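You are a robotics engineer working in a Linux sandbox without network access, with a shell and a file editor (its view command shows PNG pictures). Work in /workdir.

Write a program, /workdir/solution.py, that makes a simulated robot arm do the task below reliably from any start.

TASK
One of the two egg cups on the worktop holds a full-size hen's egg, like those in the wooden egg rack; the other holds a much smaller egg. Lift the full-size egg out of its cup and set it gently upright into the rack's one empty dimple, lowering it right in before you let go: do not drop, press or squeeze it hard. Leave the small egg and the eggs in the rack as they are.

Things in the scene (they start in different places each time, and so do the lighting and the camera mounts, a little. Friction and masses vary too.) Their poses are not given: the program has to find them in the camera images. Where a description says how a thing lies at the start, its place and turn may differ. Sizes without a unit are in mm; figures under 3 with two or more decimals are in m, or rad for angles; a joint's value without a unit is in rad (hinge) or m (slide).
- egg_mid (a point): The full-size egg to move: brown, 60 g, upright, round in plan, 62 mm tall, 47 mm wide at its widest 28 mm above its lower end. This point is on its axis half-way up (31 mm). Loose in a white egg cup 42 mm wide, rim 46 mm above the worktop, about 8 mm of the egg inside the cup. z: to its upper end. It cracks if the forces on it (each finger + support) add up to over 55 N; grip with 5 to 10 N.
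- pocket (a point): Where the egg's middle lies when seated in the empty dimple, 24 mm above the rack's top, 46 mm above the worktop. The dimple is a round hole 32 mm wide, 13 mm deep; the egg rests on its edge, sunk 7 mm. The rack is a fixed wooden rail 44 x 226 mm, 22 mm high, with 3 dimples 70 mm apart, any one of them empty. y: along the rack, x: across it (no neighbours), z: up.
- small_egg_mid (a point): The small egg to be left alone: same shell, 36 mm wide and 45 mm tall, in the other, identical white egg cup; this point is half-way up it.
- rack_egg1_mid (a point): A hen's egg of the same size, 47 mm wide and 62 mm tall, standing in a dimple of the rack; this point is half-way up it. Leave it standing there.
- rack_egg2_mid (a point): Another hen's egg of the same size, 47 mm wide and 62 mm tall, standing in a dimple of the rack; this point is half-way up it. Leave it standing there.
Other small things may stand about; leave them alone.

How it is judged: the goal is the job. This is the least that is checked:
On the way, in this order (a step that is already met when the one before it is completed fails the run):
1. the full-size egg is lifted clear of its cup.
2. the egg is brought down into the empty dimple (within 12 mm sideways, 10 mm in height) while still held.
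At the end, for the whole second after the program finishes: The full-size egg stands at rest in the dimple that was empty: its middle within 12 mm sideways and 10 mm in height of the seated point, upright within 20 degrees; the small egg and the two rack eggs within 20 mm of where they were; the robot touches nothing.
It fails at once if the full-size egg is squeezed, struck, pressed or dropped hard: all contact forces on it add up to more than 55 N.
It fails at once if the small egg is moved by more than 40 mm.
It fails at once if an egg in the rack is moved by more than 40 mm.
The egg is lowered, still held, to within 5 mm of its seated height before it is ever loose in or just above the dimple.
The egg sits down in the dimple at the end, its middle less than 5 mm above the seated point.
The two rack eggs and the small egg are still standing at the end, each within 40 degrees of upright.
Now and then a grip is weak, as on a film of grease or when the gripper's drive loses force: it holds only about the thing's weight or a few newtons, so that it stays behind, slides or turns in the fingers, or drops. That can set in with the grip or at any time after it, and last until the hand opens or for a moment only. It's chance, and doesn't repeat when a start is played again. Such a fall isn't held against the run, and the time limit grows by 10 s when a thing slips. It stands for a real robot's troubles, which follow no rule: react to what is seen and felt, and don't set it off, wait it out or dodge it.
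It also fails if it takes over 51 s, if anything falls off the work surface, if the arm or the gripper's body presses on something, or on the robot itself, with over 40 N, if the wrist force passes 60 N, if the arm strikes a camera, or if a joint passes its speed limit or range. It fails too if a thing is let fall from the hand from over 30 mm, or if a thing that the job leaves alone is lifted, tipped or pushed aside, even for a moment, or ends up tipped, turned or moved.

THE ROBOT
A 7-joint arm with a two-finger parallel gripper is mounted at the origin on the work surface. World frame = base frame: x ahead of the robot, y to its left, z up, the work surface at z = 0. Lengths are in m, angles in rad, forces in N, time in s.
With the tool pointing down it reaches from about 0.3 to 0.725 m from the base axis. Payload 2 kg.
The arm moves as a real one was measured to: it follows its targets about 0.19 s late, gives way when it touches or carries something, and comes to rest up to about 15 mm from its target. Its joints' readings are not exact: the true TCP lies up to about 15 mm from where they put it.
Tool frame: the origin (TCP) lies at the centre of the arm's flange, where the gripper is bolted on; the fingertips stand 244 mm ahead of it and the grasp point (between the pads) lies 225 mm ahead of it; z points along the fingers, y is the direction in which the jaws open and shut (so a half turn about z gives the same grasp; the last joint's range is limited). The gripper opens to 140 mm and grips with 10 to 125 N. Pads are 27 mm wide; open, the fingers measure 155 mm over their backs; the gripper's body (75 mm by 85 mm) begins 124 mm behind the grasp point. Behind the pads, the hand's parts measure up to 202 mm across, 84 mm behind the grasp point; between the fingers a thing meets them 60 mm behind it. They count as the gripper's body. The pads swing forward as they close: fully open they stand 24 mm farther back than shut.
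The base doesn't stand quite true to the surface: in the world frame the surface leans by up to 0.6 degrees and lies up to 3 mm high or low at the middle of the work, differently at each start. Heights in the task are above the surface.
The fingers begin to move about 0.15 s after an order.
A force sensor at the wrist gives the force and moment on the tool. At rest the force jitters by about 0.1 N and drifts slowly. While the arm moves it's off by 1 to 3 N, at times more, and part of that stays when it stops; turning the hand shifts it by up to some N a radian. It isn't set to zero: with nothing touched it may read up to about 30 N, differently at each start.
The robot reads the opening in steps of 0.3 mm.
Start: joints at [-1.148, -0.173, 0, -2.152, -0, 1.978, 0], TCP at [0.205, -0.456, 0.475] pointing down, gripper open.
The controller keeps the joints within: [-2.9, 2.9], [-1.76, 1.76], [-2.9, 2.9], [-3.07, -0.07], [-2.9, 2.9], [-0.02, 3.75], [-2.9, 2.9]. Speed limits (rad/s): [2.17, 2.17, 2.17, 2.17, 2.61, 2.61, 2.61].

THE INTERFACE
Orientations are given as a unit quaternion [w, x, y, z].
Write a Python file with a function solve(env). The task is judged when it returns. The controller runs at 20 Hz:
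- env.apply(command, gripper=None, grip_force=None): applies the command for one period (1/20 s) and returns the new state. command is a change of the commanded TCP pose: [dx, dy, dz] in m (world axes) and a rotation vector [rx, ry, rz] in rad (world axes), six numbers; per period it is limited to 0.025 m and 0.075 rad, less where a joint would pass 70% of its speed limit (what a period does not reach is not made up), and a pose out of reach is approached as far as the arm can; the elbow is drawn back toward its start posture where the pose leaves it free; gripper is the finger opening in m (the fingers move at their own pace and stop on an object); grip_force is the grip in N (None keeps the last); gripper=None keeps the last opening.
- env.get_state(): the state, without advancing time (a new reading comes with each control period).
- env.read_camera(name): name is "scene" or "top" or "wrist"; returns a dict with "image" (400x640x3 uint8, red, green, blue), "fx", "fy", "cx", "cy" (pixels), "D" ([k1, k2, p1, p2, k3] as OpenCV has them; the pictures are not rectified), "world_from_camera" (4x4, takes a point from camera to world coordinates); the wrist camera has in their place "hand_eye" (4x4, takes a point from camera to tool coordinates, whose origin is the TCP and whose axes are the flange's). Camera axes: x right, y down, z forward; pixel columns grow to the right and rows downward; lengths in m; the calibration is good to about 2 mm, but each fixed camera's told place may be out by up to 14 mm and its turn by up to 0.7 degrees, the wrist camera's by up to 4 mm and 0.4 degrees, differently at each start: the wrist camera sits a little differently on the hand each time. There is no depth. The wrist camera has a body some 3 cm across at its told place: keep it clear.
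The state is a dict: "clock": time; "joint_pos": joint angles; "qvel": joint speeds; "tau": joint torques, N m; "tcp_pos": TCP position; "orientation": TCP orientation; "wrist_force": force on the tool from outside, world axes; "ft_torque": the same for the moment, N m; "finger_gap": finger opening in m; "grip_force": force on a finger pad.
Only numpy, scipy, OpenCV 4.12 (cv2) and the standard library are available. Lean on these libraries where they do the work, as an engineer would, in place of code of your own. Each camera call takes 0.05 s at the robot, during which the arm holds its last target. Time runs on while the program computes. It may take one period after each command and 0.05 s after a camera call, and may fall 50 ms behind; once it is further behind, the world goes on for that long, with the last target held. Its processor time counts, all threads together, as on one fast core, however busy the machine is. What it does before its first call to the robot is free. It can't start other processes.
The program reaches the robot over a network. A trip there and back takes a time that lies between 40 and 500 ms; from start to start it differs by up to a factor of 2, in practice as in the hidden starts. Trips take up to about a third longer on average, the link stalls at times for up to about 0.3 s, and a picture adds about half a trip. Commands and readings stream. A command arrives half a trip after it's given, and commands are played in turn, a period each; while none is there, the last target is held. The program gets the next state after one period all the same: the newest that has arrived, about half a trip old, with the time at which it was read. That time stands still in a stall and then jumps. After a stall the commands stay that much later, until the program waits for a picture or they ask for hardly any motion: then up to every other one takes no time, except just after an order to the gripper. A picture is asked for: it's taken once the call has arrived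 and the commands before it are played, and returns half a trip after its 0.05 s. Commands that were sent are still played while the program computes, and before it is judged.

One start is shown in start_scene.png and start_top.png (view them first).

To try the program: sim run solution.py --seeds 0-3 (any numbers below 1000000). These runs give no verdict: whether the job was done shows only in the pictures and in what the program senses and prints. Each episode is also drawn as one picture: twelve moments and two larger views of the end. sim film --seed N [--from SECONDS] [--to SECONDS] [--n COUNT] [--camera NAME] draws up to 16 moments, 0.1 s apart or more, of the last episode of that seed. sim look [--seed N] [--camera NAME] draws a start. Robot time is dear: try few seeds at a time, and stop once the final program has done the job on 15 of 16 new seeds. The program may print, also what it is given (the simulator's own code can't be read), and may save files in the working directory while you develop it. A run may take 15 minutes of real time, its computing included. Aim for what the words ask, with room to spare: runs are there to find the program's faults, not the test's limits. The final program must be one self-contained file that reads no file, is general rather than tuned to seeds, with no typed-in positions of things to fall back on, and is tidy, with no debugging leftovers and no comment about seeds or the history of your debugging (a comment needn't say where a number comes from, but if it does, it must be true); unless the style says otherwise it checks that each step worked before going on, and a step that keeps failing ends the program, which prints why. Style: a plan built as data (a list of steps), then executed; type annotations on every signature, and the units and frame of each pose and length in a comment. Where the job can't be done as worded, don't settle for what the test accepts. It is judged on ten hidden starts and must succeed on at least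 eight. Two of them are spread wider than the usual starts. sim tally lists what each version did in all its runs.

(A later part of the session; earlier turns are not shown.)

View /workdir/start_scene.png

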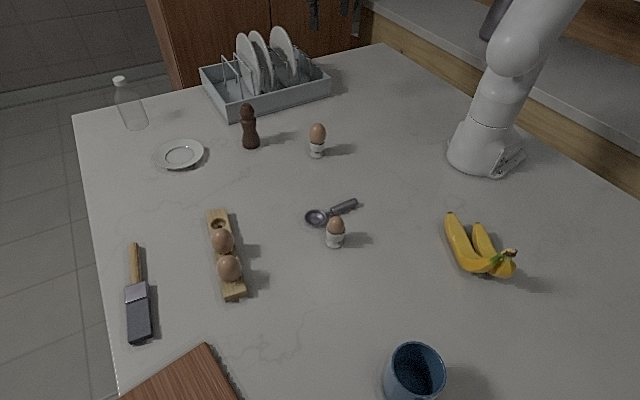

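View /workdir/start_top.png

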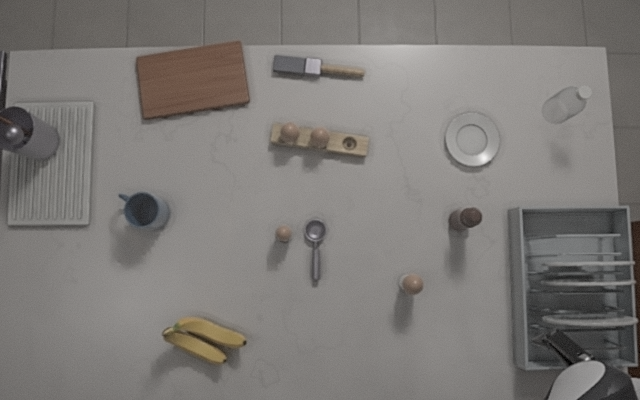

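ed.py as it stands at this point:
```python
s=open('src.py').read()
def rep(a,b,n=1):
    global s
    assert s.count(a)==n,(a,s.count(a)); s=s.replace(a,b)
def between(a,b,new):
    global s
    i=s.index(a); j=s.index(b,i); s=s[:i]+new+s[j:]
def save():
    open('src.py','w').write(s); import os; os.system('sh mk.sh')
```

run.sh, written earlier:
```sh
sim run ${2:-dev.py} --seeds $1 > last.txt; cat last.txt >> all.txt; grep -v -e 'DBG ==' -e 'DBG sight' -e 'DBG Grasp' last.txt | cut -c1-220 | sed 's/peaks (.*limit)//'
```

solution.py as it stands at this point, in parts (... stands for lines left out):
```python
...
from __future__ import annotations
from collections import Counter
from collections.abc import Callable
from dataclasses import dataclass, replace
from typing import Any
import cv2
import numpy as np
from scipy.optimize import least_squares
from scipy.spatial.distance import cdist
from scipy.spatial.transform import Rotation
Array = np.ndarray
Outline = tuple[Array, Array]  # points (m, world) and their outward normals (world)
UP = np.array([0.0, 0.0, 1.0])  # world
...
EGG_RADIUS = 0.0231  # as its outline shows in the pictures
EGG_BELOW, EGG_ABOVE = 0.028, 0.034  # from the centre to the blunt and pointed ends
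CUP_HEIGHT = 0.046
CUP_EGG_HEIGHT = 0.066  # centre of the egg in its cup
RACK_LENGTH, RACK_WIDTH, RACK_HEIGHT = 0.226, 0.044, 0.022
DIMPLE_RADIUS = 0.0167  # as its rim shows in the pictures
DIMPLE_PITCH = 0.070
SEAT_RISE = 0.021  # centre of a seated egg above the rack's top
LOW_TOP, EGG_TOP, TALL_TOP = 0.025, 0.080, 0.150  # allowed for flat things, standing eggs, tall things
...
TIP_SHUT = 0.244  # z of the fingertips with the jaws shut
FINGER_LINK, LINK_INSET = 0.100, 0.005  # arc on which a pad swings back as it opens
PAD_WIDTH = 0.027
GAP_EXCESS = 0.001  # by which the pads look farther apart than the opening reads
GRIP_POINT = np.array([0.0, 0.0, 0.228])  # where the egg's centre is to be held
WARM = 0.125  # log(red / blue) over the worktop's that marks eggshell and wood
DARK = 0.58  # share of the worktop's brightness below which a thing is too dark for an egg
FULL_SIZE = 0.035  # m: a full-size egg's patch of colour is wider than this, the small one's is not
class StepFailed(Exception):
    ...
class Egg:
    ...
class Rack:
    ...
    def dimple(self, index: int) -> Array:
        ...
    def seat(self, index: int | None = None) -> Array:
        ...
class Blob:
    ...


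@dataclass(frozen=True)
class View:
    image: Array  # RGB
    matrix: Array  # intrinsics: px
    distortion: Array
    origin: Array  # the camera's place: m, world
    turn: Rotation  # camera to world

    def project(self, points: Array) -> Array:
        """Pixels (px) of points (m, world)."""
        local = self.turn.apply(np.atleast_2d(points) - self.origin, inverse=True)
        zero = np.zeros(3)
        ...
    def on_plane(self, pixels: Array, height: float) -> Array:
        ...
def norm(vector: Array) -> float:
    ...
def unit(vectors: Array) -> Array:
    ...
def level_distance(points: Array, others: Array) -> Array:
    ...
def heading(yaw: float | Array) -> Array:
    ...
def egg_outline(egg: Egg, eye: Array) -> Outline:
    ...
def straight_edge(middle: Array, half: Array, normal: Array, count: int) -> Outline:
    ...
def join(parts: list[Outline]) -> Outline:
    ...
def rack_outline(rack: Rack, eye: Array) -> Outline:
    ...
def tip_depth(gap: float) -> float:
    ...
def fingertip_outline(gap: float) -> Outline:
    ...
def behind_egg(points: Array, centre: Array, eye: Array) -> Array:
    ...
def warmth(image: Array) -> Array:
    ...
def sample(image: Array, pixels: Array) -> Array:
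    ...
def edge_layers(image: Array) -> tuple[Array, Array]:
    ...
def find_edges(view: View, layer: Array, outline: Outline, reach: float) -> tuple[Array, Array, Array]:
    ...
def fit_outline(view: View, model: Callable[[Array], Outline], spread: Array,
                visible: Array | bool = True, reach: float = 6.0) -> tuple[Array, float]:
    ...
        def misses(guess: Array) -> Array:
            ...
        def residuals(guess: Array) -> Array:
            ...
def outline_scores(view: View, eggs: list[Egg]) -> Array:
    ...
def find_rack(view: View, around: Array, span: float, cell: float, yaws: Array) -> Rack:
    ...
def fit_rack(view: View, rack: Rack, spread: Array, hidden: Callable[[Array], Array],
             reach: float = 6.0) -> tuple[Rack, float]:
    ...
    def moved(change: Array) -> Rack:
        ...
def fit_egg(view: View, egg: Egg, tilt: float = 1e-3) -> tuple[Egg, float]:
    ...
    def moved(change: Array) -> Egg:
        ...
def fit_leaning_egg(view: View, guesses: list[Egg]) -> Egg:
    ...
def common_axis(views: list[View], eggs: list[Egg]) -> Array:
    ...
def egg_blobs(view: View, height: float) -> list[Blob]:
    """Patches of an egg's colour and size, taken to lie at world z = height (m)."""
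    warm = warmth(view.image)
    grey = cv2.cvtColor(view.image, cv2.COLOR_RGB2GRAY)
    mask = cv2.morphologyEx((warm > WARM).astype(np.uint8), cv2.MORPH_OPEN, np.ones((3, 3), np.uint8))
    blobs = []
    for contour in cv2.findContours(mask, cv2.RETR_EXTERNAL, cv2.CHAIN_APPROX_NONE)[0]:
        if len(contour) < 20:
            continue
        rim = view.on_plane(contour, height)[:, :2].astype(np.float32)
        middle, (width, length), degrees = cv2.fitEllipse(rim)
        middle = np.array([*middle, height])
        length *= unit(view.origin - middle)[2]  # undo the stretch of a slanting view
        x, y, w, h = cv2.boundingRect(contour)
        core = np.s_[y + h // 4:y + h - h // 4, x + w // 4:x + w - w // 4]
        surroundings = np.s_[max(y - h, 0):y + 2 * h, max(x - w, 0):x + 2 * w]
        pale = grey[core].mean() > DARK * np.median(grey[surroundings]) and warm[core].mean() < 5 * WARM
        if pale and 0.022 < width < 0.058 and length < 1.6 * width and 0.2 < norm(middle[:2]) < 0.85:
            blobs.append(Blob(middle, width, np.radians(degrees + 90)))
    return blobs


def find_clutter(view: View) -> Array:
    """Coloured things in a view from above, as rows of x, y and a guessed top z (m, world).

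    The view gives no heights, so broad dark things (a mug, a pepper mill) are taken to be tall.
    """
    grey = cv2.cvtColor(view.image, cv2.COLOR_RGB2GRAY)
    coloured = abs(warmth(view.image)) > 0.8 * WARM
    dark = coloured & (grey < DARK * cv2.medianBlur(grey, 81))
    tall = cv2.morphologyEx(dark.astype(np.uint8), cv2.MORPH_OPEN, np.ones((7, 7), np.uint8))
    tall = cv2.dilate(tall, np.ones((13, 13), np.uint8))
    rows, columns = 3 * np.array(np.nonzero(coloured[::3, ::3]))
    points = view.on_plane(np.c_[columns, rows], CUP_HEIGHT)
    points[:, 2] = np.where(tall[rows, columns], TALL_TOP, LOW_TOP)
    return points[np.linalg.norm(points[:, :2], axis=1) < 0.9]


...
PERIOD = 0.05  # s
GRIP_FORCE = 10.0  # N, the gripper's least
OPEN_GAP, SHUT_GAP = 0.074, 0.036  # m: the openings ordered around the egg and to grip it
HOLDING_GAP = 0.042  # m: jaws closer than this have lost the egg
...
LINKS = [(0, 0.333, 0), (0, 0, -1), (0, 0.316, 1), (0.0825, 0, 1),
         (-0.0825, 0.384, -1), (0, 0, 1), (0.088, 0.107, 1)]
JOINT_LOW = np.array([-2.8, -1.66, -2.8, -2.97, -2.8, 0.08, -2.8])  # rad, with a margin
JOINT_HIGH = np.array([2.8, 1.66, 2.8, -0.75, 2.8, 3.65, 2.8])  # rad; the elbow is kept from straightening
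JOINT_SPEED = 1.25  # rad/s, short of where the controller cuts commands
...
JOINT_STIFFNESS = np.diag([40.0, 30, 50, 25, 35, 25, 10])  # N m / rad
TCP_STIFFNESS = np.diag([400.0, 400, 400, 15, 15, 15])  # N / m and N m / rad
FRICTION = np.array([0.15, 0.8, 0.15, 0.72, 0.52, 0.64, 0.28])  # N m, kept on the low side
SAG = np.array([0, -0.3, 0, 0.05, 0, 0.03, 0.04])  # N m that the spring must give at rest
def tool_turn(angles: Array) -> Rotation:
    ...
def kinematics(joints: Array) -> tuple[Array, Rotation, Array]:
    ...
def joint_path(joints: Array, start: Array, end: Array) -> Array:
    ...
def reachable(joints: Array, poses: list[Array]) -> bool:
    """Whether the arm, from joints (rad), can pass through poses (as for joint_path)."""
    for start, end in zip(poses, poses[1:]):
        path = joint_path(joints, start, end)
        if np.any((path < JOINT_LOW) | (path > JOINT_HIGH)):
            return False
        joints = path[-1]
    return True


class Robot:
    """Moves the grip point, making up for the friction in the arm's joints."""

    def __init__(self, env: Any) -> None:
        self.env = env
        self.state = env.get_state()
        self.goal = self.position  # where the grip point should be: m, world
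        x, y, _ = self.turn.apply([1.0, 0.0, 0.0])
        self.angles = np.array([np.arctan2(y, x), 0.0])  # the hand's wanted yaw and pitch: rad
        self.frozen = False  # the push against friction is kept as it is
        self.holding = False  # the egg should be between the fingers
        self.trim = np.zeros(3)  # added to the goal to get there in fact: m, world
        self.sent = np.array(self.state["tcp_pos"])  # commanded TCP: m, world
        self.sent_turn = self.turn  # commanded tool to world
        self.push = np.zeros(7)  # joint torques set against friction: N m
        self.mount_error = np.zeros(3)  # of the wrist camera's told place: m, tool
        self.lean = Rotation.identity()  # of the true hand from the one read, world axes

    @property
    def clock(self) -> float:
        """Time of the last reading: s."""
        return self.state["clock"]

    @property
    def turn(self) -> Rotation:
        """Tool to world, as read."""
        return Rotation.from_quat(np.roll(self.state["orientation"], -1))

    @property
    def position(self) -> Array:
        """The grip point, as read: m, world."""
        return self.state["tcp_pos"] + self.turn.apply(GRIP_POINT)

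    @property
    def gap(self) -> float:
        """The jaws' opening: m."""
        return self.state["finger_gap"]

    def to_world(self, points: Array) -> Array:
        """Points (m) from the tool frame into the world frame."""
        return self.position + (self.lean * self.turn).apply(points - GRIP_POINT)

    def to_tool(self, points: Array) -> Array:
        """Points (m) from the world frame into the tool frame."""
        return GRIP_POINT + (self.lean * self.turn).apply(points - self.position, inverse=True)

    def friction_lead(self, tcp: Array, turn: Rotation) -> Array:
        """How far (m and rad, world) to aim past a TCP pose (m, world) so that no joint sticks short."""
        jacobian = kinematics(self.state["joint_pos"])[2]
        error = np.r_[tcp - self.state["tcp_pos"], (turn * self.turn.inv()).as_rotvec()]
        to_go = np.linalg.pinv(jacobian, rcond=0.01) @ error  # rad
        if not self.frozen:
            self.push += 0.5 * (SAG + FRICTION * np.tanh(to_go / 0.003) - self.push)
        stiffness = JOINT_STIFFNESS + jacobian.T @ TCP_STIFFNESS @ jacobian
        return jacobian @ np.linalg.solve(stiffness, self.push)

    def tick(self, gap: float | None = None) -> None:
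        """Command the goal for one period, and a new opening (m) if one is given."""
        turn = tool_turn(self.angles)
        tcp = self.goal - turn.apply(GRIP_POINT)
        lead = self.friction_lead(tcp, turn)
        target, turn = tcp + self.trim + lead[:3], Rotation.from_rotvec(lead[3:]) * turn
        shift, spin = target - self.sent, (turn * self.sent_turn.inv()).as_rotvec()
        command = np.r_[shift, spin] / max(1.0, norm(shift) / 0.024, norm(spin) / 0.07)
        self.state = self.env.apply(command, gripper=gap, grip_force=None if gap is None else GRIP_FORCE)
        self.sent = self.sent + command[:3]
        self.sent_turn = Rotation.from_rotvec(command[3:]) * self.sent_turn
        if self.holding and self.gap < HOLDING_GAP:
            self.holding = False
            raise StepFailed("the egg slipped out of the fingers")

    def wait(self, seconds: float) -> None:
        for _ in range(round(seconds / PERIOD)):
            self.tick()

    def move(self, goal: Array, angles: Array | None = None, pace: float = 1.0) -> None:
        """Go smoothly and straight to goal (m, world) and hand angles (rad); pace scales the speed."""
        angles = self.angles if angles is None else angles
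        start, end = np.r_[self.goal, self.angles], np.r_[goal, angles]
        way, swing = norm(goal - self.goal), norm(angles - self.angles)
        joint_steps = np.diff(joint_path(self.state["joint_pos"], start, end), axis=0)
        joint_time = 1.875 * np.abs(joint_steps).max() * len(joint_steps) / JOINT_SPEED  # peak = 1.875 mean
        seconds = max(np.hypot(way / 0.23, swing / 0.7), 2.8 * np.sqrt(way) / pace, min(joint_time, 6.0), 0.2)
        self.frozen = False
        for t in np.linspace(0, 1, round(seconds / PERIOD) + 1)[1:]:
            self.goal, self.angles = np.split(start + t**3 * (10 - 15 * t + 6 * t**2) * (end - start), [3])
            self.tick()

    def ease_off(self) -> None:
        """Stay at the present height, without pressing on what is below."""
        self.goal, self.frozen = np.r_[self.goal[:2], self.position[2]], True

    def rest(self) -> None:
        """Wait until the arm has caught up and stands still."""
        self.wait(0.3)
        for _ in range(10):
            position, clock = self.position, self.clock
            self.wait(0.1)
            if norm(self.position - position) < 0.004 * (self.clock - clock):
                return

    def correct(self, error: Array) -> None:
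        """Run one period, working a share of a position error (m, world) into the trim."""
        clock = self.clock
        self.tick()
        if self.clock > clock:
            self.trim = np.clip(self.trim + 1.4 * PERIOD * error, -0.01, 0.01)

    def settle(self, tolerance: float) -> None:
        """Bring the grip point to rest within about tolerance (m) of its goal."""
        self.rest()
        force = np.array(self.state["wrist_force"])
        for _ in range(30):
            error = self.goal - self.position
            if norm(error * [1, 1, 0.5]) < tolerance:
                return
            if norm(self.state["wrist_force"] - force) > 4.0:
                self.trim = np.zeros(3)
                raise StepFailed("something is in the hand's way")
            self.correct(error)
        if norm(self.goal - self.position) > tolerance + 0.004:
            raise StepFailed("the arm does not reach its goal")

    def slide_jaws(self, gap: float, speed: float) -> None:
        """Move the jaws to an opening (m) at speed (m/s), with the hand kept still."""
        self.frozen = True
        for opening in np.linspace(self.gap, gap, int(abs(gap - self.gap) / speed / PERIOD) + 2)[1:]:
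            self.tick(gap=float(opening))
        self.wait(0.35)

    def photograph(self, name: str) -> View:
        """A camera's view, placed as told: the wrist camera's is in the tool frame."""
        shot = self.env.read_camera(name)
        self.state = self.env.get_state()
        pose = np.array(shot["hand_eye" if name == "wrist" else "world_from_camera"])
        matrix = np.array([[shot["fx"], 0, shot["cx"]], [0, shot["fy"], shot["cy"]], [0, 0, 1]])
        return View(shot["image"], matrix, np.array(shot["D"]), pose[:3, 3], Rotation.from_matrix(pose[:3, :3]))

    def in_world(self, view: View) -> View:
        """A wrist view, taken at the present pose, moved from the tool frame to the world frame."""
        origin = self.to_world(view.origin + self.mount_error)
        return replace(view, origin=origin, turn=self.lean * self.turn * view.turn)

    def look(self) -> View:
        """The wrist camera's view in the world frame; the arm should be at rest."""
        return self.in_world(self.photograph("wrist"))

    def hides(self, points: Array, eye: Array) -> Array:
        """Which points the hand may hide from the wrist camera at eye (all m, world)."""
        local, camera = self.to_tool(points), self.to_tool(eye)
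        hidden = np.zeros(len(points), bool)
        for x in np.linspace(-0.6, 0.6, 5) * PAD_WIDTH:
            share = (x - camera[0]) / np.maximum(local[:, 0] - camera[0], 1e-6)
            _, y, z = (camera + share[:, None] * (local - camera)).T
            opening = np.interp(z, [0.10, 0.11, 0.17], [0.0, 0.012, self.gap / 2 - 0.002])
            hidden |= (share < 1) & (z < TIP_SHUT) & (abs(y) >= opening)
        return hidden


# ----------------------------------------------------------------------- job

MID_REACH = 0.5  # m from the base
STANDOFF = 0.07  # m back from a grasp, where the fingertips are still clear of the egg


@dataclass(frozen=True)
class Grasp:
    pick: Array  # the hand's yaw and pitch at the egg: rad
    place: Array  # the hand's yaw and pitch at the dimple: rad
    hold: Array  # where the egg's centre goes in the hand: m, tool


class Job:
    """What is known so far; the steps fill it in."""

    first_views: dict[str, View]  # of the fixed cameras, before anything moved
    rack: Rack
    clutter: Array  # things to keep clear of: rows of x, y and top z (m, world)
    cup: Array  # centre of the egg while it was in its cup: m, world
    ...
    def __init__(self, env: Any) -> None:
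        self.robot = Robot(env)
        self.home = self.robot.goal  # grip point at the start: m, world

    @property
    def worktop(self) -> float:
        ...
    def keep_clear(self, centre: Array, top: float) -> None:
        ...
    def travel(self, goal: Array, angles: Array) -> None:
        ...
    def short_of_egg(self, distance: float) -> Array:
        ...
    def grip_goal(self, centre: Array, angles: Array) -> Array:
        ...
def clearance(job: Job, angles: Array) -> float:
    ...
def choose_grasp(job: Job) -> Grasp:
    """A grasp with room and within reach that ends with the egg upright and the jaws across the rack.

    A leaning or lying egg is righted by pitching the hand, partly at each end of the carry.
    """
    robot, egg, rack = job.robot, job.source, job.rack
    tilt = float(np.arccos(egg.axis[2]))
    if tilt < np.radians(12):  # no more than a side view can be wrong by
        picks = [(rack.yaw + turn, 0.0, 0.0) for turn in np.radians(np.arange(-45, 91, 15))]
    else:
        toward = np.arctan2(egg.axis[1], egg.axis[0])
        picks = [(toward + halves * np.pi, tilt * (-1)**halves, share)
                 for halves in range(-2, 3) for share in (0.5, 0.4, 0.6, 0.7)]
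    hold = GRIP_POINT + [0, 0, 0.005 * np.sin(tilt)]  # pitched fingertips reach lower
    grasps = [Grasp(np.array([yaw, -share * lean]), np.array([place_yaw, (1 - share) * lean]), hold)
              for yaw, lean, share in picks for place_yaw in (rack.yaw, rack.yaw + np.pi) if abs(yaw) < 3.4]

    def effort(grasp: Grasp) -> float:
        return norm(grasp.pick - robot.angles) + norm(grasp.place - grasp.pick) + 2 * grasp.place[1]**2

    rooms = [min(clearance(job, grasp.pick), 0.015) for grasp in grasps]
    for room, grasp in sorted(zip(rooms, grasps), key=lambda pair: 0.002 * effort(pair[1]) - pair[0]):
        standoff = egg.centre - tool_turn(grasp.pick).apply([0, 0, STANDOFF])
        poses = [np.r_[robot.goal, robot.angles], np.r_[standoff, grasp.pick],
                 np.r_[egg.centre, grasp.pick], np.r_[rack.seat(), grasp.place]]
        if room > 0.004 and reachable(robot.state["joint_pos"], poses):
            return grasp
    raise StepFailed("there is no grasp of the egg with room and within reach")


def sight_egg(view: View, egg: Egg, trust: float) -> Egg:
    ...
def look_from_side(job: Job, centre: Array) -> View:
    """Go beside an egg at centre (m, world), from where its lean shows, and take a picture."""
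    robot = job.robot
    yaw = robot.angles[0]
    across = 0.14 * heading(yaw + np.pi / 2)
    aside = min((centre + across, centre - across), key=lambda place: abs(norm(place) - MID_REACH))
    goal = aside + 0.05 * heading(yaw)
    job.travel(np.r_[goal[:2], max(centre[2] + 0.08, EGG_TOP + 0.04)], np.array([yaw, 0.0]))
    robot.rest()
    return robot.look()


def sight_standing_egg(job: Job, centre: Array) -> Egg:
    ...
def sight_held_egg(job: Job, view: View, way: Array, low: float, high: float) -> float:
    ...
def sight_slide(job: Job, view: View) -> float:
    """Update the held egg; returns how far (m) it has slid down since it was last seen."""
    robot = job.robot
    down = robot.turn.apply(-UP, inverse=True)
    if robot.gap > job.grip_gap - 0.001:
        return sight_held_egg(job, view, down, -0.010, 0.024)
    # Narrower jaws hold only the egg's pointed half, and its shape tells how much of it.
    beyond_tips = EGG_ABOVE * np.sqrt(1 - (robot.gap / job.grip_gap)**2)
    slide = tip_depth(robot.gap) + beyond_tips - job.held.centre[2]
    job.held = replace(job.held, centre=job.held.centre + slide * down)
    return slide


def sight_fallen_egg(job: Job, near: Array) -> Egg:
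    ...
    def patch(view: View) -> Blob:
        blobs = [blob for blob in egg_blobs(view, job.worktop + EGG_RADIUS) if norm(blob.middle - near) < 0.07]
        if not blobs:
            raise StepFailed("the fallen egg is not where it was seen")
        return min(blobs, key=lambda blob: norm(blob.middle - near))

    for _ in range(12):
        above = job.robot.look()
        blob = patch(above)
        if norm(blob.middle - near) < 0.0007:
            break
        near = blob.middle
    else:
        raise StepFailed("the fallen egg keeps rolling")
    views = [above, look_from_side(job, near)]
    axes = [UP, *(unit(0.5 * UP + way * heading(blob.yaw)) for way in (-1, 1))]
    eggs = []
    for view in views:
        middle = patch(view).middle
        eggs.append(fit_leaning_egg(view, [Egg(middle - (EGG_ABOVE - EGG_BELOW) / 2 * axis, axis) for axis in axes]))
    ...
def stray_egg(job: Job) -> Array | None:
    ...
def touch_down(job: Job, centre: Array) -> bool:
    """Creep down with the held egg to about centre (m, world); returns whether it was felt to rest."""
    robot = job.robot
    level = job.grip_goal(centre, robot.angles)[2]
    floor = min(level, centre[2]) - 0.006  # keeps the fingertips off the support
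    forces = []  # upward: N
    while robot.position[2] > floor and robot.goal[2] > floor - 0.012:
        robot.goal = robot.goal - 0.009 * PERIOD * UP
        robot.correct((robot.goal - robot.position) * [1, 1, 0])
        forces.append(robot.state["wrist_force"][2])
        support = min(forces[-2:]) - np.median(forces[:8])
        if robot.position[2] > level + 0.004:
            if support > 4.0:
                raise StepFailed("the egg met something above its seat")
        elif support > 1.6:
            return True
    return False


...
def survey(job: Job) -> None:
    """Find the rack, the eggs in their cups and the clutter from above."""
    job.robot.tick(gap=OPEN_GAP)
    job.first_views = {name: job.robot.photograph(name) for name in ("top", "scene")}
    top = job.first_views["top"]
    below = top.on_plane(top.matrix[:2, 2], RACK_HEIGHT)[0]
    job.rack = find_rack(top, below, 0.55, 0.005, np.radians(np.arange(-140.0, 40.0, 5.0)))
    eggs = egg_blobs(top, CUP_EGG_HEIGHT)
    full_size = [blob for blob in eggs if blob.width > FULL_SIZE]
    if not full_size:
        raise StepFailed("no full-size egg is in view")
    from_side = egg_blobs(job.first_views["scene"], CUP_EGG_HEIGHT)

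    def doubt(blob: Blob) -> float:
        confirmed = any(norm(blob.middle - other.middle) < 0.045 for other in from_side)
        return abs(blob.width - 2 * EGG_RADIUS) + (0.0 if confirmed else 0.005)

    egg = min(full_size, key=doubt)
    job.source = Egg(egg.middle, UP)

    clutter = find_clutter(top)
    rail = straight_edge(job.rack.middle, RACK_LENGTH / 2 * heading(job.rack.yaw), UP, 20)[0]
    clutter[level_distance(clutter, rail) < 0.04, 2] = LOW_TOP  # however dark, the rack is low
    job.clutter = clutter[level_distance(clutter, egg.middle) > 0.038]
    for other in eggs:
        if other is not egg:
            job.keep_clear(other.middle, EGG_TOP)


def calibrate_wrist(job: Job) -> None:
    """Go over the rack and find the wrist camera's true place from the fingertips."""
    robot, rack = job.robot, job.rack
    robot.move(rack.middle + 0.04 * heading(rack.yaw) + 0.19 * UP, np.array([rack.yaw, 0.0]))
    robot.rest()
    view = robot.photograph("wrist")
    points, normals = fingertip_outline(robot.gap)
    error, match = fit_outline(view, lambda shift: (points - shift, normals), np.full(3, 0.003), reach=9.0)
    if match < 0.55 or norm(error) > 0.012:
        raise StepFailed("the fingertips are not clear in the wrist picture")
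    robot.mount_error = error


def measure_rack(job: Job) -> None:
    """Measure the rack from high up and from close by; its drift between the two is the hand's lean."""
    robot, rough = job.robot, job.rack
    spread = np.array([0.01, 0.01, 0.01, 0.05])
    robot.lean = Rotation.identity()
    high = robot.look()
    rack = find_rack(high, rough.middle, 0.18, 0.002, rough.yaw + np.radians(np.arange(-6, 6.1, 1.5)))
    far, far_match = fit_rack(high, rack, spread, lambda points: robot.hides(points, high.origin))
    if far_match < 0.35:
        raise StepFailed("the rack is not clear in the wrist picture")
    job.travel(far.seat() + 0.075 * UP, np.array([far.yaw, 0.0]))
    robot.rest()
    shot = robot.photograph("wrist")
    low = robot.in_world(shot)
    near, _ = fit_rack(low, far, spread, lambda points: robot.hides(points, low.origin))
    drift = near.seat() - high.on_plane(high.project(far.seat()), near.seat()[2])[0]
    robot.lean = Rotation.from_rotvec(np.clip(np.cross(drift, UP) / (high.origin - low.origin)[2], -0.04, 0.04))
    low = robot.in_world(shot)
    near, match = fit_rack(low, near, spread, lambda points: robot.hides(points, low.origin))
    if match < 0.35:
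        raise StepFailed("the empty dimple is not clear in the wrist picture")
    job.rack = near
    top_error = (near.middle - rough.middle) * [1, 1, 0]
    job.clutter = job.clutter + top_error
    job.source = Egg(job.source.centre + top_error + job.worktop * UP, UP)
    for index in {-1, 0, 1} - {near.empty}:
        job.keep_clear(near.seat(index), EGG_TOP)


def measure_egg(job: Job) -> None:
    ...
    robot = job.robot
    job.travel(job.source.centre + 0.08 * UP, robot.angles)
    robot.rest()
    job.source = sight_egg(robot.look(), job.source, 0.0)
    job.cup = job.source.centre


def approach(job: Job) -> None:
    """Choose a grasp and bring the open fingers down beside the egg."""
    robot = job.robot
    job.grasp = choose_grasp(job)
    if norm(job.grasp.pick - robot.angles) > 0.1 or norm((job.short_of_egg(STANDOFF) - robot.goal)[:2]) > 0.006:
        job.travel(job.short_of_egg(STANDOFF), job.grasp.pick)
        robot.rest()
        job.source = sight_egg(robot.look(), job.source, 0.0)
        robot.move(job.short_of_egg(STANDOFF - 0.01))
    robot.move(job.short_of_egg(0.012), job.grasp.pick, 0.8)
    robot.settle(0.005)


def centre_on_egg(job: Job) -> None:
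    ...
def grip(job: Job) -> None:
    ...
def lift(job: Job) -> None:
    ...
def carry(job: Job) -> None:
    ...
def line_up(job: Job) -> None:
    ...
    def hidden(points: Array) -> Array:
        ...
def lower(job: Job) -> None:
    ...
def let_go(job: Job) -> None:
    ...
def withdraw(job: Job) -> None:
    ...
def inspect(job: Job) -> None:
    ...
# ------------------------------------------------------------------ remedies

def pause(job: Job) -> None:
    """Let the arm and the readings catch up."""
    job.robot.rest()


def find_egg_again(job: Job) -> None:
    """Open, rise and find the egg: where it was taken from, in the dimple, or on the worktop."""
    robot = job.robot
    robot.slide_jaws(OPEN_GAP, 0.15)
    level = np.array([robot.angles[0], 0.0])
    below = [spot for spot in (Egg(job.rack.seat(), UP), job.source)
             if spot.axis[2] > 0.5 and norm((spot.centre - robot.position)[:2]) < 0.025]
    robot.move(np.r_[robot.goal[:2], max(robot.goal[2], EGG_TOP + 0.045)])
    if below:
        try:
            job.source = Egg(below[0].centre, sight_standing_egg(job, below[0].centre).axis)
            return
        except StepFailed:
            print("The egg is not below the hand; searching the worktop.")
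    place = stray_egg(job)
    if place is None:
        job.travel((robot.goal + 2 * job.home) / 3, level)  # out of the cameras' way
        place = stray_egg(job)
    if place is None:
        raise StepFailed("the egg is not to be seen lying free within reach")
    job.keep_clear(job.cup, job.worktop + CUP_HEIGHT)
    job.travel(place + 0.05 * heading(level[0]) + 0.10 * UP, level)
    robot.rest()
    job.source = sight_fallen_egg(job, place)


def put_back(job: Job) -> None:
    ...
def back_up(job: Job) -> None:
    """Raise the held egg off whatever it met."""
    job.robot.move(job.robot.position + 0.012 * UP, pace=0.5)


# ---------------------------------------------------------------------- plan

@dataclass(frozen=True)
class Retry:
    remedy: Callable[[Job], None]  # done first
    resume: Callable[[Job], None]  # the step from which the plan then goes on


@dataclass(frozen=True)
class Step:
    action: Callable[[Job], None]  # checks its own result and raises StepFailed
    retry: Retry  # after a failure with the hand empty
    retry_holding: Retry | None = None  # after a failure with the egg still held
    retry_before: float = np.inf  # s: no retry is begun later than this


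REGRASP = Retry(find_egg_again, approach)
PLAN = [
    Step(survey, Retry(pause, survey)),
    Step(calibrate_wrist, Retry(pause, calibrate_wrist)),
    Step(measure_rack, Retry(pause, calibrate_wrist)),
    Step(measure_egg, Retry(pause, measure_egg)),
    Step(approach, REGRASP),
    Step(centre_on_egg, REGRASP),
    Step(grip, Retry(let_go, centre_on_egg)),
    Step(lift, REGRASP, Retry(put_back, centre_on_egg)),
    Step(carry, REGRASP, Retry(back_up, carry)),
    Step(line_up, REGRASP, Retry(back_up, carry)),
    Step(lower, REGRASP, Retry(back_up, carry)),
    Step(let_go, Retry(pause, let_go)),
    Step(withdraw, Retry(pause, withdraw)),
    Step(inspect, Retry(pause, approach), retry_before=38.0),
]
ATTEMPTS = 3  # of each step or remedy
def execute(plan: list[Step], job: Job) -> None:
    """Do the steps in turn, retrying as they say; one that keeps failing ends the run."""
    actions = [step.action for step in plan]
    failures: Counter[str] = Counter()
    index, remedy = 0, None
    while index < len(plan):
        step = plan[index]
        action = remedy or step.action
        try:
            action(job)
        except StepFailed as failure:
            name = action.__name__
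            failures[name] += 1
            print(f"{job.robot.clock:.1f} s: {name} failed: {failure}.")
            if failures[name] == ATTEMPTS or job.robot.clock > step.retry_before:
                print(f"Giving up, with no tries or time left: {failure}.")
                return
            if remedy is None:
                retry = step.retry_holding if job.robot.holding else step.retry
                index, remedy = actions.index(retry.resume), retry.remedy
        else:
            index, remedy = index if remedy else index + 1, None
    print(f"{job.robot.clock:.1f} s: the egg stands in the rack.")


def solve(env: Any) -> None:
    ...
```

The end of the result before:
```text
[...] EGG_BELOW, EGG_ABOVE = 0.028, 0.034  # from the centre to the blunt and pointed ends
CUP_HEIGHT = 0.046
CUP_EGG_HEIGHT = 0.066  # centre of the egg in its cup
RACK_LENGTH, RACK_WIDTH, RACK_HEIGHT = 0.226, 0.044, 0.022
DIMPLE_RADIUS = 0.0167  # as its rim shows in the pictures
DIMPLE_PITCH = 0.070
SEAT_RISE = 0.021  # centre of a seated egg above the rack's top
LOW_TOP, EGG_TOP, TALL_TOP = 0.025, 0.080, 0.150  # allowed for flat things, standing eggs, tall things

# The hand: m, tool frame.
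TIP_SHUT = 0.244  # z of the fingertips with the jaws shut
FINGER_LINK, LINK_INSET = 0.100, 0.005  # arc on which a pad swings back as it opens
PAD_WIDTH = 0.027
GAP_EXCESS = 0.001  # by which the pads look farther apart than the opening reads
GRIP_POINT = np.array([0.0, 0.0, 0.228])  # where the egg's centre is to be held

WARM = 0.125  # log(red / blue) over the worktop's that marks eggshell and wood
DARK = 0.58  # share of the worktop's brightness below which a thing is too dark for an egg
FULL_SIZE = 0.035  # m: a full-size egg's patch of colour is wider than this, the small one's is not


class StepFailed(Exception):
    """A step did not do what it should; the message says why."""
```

```bash
cd /workdir; python3 - <<'E'
from ed import *
rep("        pale = grey[core].mean() > DARK * np.median(grey[surroundings]) and warm[core].mean() < 5 * WARM","        backdrop = min(np.median(grey[surroundings]), overall)  # follows shadow, but not glare\n        pale = grey[core].mean() > DARK * backdrop and warm[core].mean() < 5 * WARM")
rep("    blobs = []\n    for contour","    overall = np.percentile(grey[::4, ::4], 75)\n    blobs = []\n    for contour")
rep("    dark = coloured & (grey < DARK * cv2.medianBlur(grey, 81))","    backdrop = np.minimum(cv2.medianBlur(grey, 81), np.percentile(grey[::4, ::4], 75))\n    dark = coloured & (grey < DARK * backdrop)")
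between("    eggs = egg_blobs(top, CUP_EGG_HEIGHT)","def calibrate_wrist",'''    job.clutter = find_clutter(top)
    rail = straight_edge(job.rack.middle, RACK_LENGTH / 2 * heading(job.rack.yaw), UP, 20)[0]
    job.clutter[level_distance(job.clutter, rail) < 0.04, 2] = LOW_TOP  # however dark, the rack is low

    from_side = egg_blobs(job.first_views["scene"], CUP_EGG_HEIGHT)
    ranked = []
    for blob in egg_blobs(top, CUP_EGG_HEIGHT):
        job.keep_clear(blob.middle, EGG_TOP)
        confirmed = any(norm(blob.middle - other.middle) < 0.045 for other in from_side)
        if confirmed or blob.width > FULL_SIZE:
            ranked.append((abs(blob.width - 2 * EGG_RADIUS) + (0.0 if confirmed else 0.005), blob.middle))
    print("DBG",ranked)
    if not ranked:
        raise StepFailed("no egg in a cup is in view")
    job.candidates = [middle for _, middle in sorted(ranked, key=lambda entry: entry[0])]


''')
rep("    job.source = Egg(job.source.centre + top_error + job.worktop * UP, UP)\n","    job.candidates = [centre + top_error + job.worktop * UP for centre in job.candidates]\n")
between("    robot = job.robot\n    job.travel(job.source.centre + 0.08","def approach",'''    robot, rough = job.robot, job.candidates[0]
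    job.travel(rough + 0.08 * UP, robot.angles)
    robot.rest()
    job.source = sight_egg(robot.look(), Egg(rough, UP), 0.0)
    job.cup = job.source.centre
    job.clutter = job.clutter[level_distance(job.clutter, rough) > 0.038]


''')
rep("    cup: Array  #","    candidates: list[Array]  # rough centres of what may be the egg, likeliest first: m, world\n    cup: Array  #")
rep("at the start: m, world\n","at the start: m, world\n        self.overlook = 0.19  # grip point above the rack for the first wrist pictures: m\n")
rep("+ 0.19 * UP","+ job.overlook * UP")
rep("def find_egg_again",'''def change_view(job: Job) -> None:
    """Look from higher up next time, against another background."""
    job.overlook += 0.025


def next_candidate(job: Job) -> None:
    """Turn to the next thing that may be the egg."""
    job.candidates.append(job.candidates.pop(0))


def find_egg_again''')
rep("Retry(pause, calibrate_wrist)","Retry(change_view, calibrate_wrist)",2)
rep("Retry(pause, measure_egg)","Retry(next_candidate, measure_egg)")
between("        if robot.position[2] > level + 0.004:","    return False\n\n\n# ---",'''        height = robot.position[2] - level
        if support > (1.6 if height < 0.003 else 3.2):  # N; it takes more to believe an early touch
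            if height > 0.006:
                raise StepFailed("the egg met something above its seat")
            print("DBG touch",(robot.position-job.grip_goal(centre, robot.angles))*1e3,support)
            return True
''')
between("    index, remedy = 0, None","    print(f\"{job.robot.clock:.1f} s: the egg stands",'''    index, remedy = 0, None
    while index < len(plan):
        if remedy is None:  # a remedy that fails is retried by the rules of the step that called for it
            step = plan[index]
        action = remedy or step.action
        try:
            print(f"DBG == {job.robot.clock:.1f}",action.__name__)
            action(job)
        except StepFailed as failure:
            name = action.__name__
            failures[name] += 1
            print(f"{job.robot.clock:.1f} s: {name} failed: {failure}.")
            if failures[name] == ATTEMPTS or job.robot.clock > step.retry_before:
                print(f"Giving up, with no tries or time left: {failure}.")
                return
            retry = (job.robot.holding and step.retry_holding) or step.retry
            index, remedy = actions.index(retry.resume), retry.remedy
        else:
            if remedy is None:
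                index += 1
            remedy = None
''')
rep("        eggs.append(fit_leaning_egg(view, [Egg(middle - (EGG_ABOVE - EGG_BELOW) / 2 * axis, axis) for axis in axes]))","        guesses = [Egg(middle - (EGG_ABOVE - EGG_BELOW) / 2 * axis, axis) for axis in axes]\n        eggs.append(fit_leaning_egg(view, guesses))")
rep("# no more than a side view can be wrong by","# about what a side view can be wrong by")
rep("    origin: Array  # the camera's place: m, world","    origin: Array  # the camera's place: m, world (tool, for a wrist view as first taken)")
save()
E
cat > t10.py <<'E'
from src import *; import pickle,glob
np.set_printoptions(precision=3,suppress=True)
for f in glob.glob('data/r*.pkl'):
    sh=pickle.load(open(f,'rb'))[1]
    if sh[1]['name']!='scene': continue
    class E:
        get_state=lambda s:sh[0]['state']; apply=lambda s,*a,**k:sh[0]['state']; read_camera=lambda s,n:sh[n=='scene']
    survey(Job(E()))
E
python3 t10.py; sh run.sh 100-107 solution.py; sim tally | tail -2
```

```text
DBG [(0.006455991667509077, array([ 0.436, -0.263,  0.066])), (0.015570871782302854, array([0.504, 0.159, 0.066]))]
DBG [(0.014240261417627333, array([ 0.441, -0.214,  0.066])), (0.005886584770679472, array([0.501, 0.234, 0.066]))]
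DBG [(0.006787967187166212, array([ 0.392, -0.148,  0.066])), (0.01812762792110443, array([0.448, 0.108, 0.066]))]
DBG [(0.0160746670037508, array([0.459, 0.172, 0.066])), (0.007506195706129072, array([0.535, 0.043, 0.066]))]
DBG [(0.004753381264209745, array([0.35 , 0.219, 0.066]))]
DBG [(0.004091628146171568, array([ 0.457, -0.114,  0.066])), (0.014651619148254393, array([0.502, 0.127, 0.066]))]
DBG [(0.00998077670931816, array([ 0.441, -0.074,  0.066]))]
DBG [(0.0160606189340353, array([ 0.489, -0.064,  0.066])), (0.0053422490775585155, array([0.553, 0.128, 0.066]))]
DBG [(0.01622177871763706, array([0.437, 0.184, 0.066])), (0.005314357829093931, array([ 0.532, -0.178,  0.066]))]
DBG [(0.015856202942132948, array([ 0.468, -0.038,  0.066])), (0.010164880555868148, array([0.581, 0.116, 0.066]))]
DBG [(0.01514707530736923, array([0.416, 0.178, 0.066])), (0.006275028240680693, array([ 0.447, -0.089,  0.066]))]
DBG [(0.01798346663713455, array([0.455, 0.135, 0.066])), (0.006913382810354231, array([ 0.482, -0.144,  0.066]))]
seed 100: ran (31.45 s, 0.63 s of it while the program computed)
  : {'wrist_N': 2.68, 'joint_speed': 0.43}
  printed:
    As seen, the egg is 1 mm from its seat and leans 2 degrees.
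    30.0 s: the egg stands in the rack.
seed 101: ran (31.82 s, 0.7 s of it while the program computed)
  : {'wrist_N': 2.49, 'joint_speed': 0.41}
  printed:
    As seen, the egg is 0 mm from its seat and leans 6 degrees.
    30.4 s: the egg stands in the rack.
seed 102: ran (31.07 s, 0.59 s of it while the program computed)
  : {'wrist_N': 2.5, 'joint_speed': 0.42}
  printed:
    As seen, the egg is 1 mm from its seat and leans 2 degrees.
    29.6 s: the egg stands in the rack.
seed 103: ran (31.34 s, 0.63 s of it while the program computed)
  : {'wrist_N': 2.55, 'joint_speed': 0.37}
  printed:
    As seen, the egg is 0 mm from its seat and leans 4 degrees.
    29.9 s: the egg stands in the rack.
seed 104: ran (30.3 s, 0.65 s of it while the program computed)
  : {'wrist_N': 2.6, 'joint_speed': 0.44}
  printed:
    As seen, the egg is 0 mm from its seat and leans 7 degrees.
    28.9 s: the egg stands in the rack.
seed 105: ran (28.72 s, 0.58 s of it while the program computed)
  : {'wrist_N': 2.16, 'joint_speed': 0.36}
  printed:
    As seen, the egg is 2 mm from its seat and leans 3 degrees.
    27.3 s: the egg stands in the rack.
seed 106: ran (28.3 s, 0.65 s of it while the program computed)
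  : {'wrist_N': 3.03, 'joint_speed': 0.42}
  printed:
    As seen, the egg is 1 mm from its seat and leans 5 degrees.
    26.9 s: the egg stands in the rack.
seed 107: ran (27.44 s, 0.62 s of it while the program computed)
  : {'wrist_N': 1.49, 'joint_speed': 0.41}
  printed:
    As seen, the egg is 1 mm from its seat and leans 2 degrees.
    26.0 s: the egg stands in the rack.
seed 100 drawn, picture: /workdir/pics/film_37_100.png
seed 101 drawn, picture: /workdir/pics/film_37_101.png
seed 102 drawn, picture: /workdir/pics/film_37_102.png
seed 103 drawn, picture: /workdir/pics/film_37_103.png
seed 104 drawn, picture: /workdir/pics/film_37_104.png
seed 105 drawn, picture: /workdir/pics/film_37_105.png
seed 106 drawn, picture: /workdir/pics/film_37_106.png
seed 107 drawn, picture: /workdir/pics/film_37_107.png
8 run
version 14, inj_carry.py: 2 runs, on seeds 6,8; peak wrist force 3 N, highest fall 82 mm, largest shift of a thing to be left alone 1 mm
version 15, solution.py as it stands: 8 runs, on seeds 100-107; peak wrist force 3 N, highest fall 0 mm, largest shift of a thing to be left alone 1 mm
```

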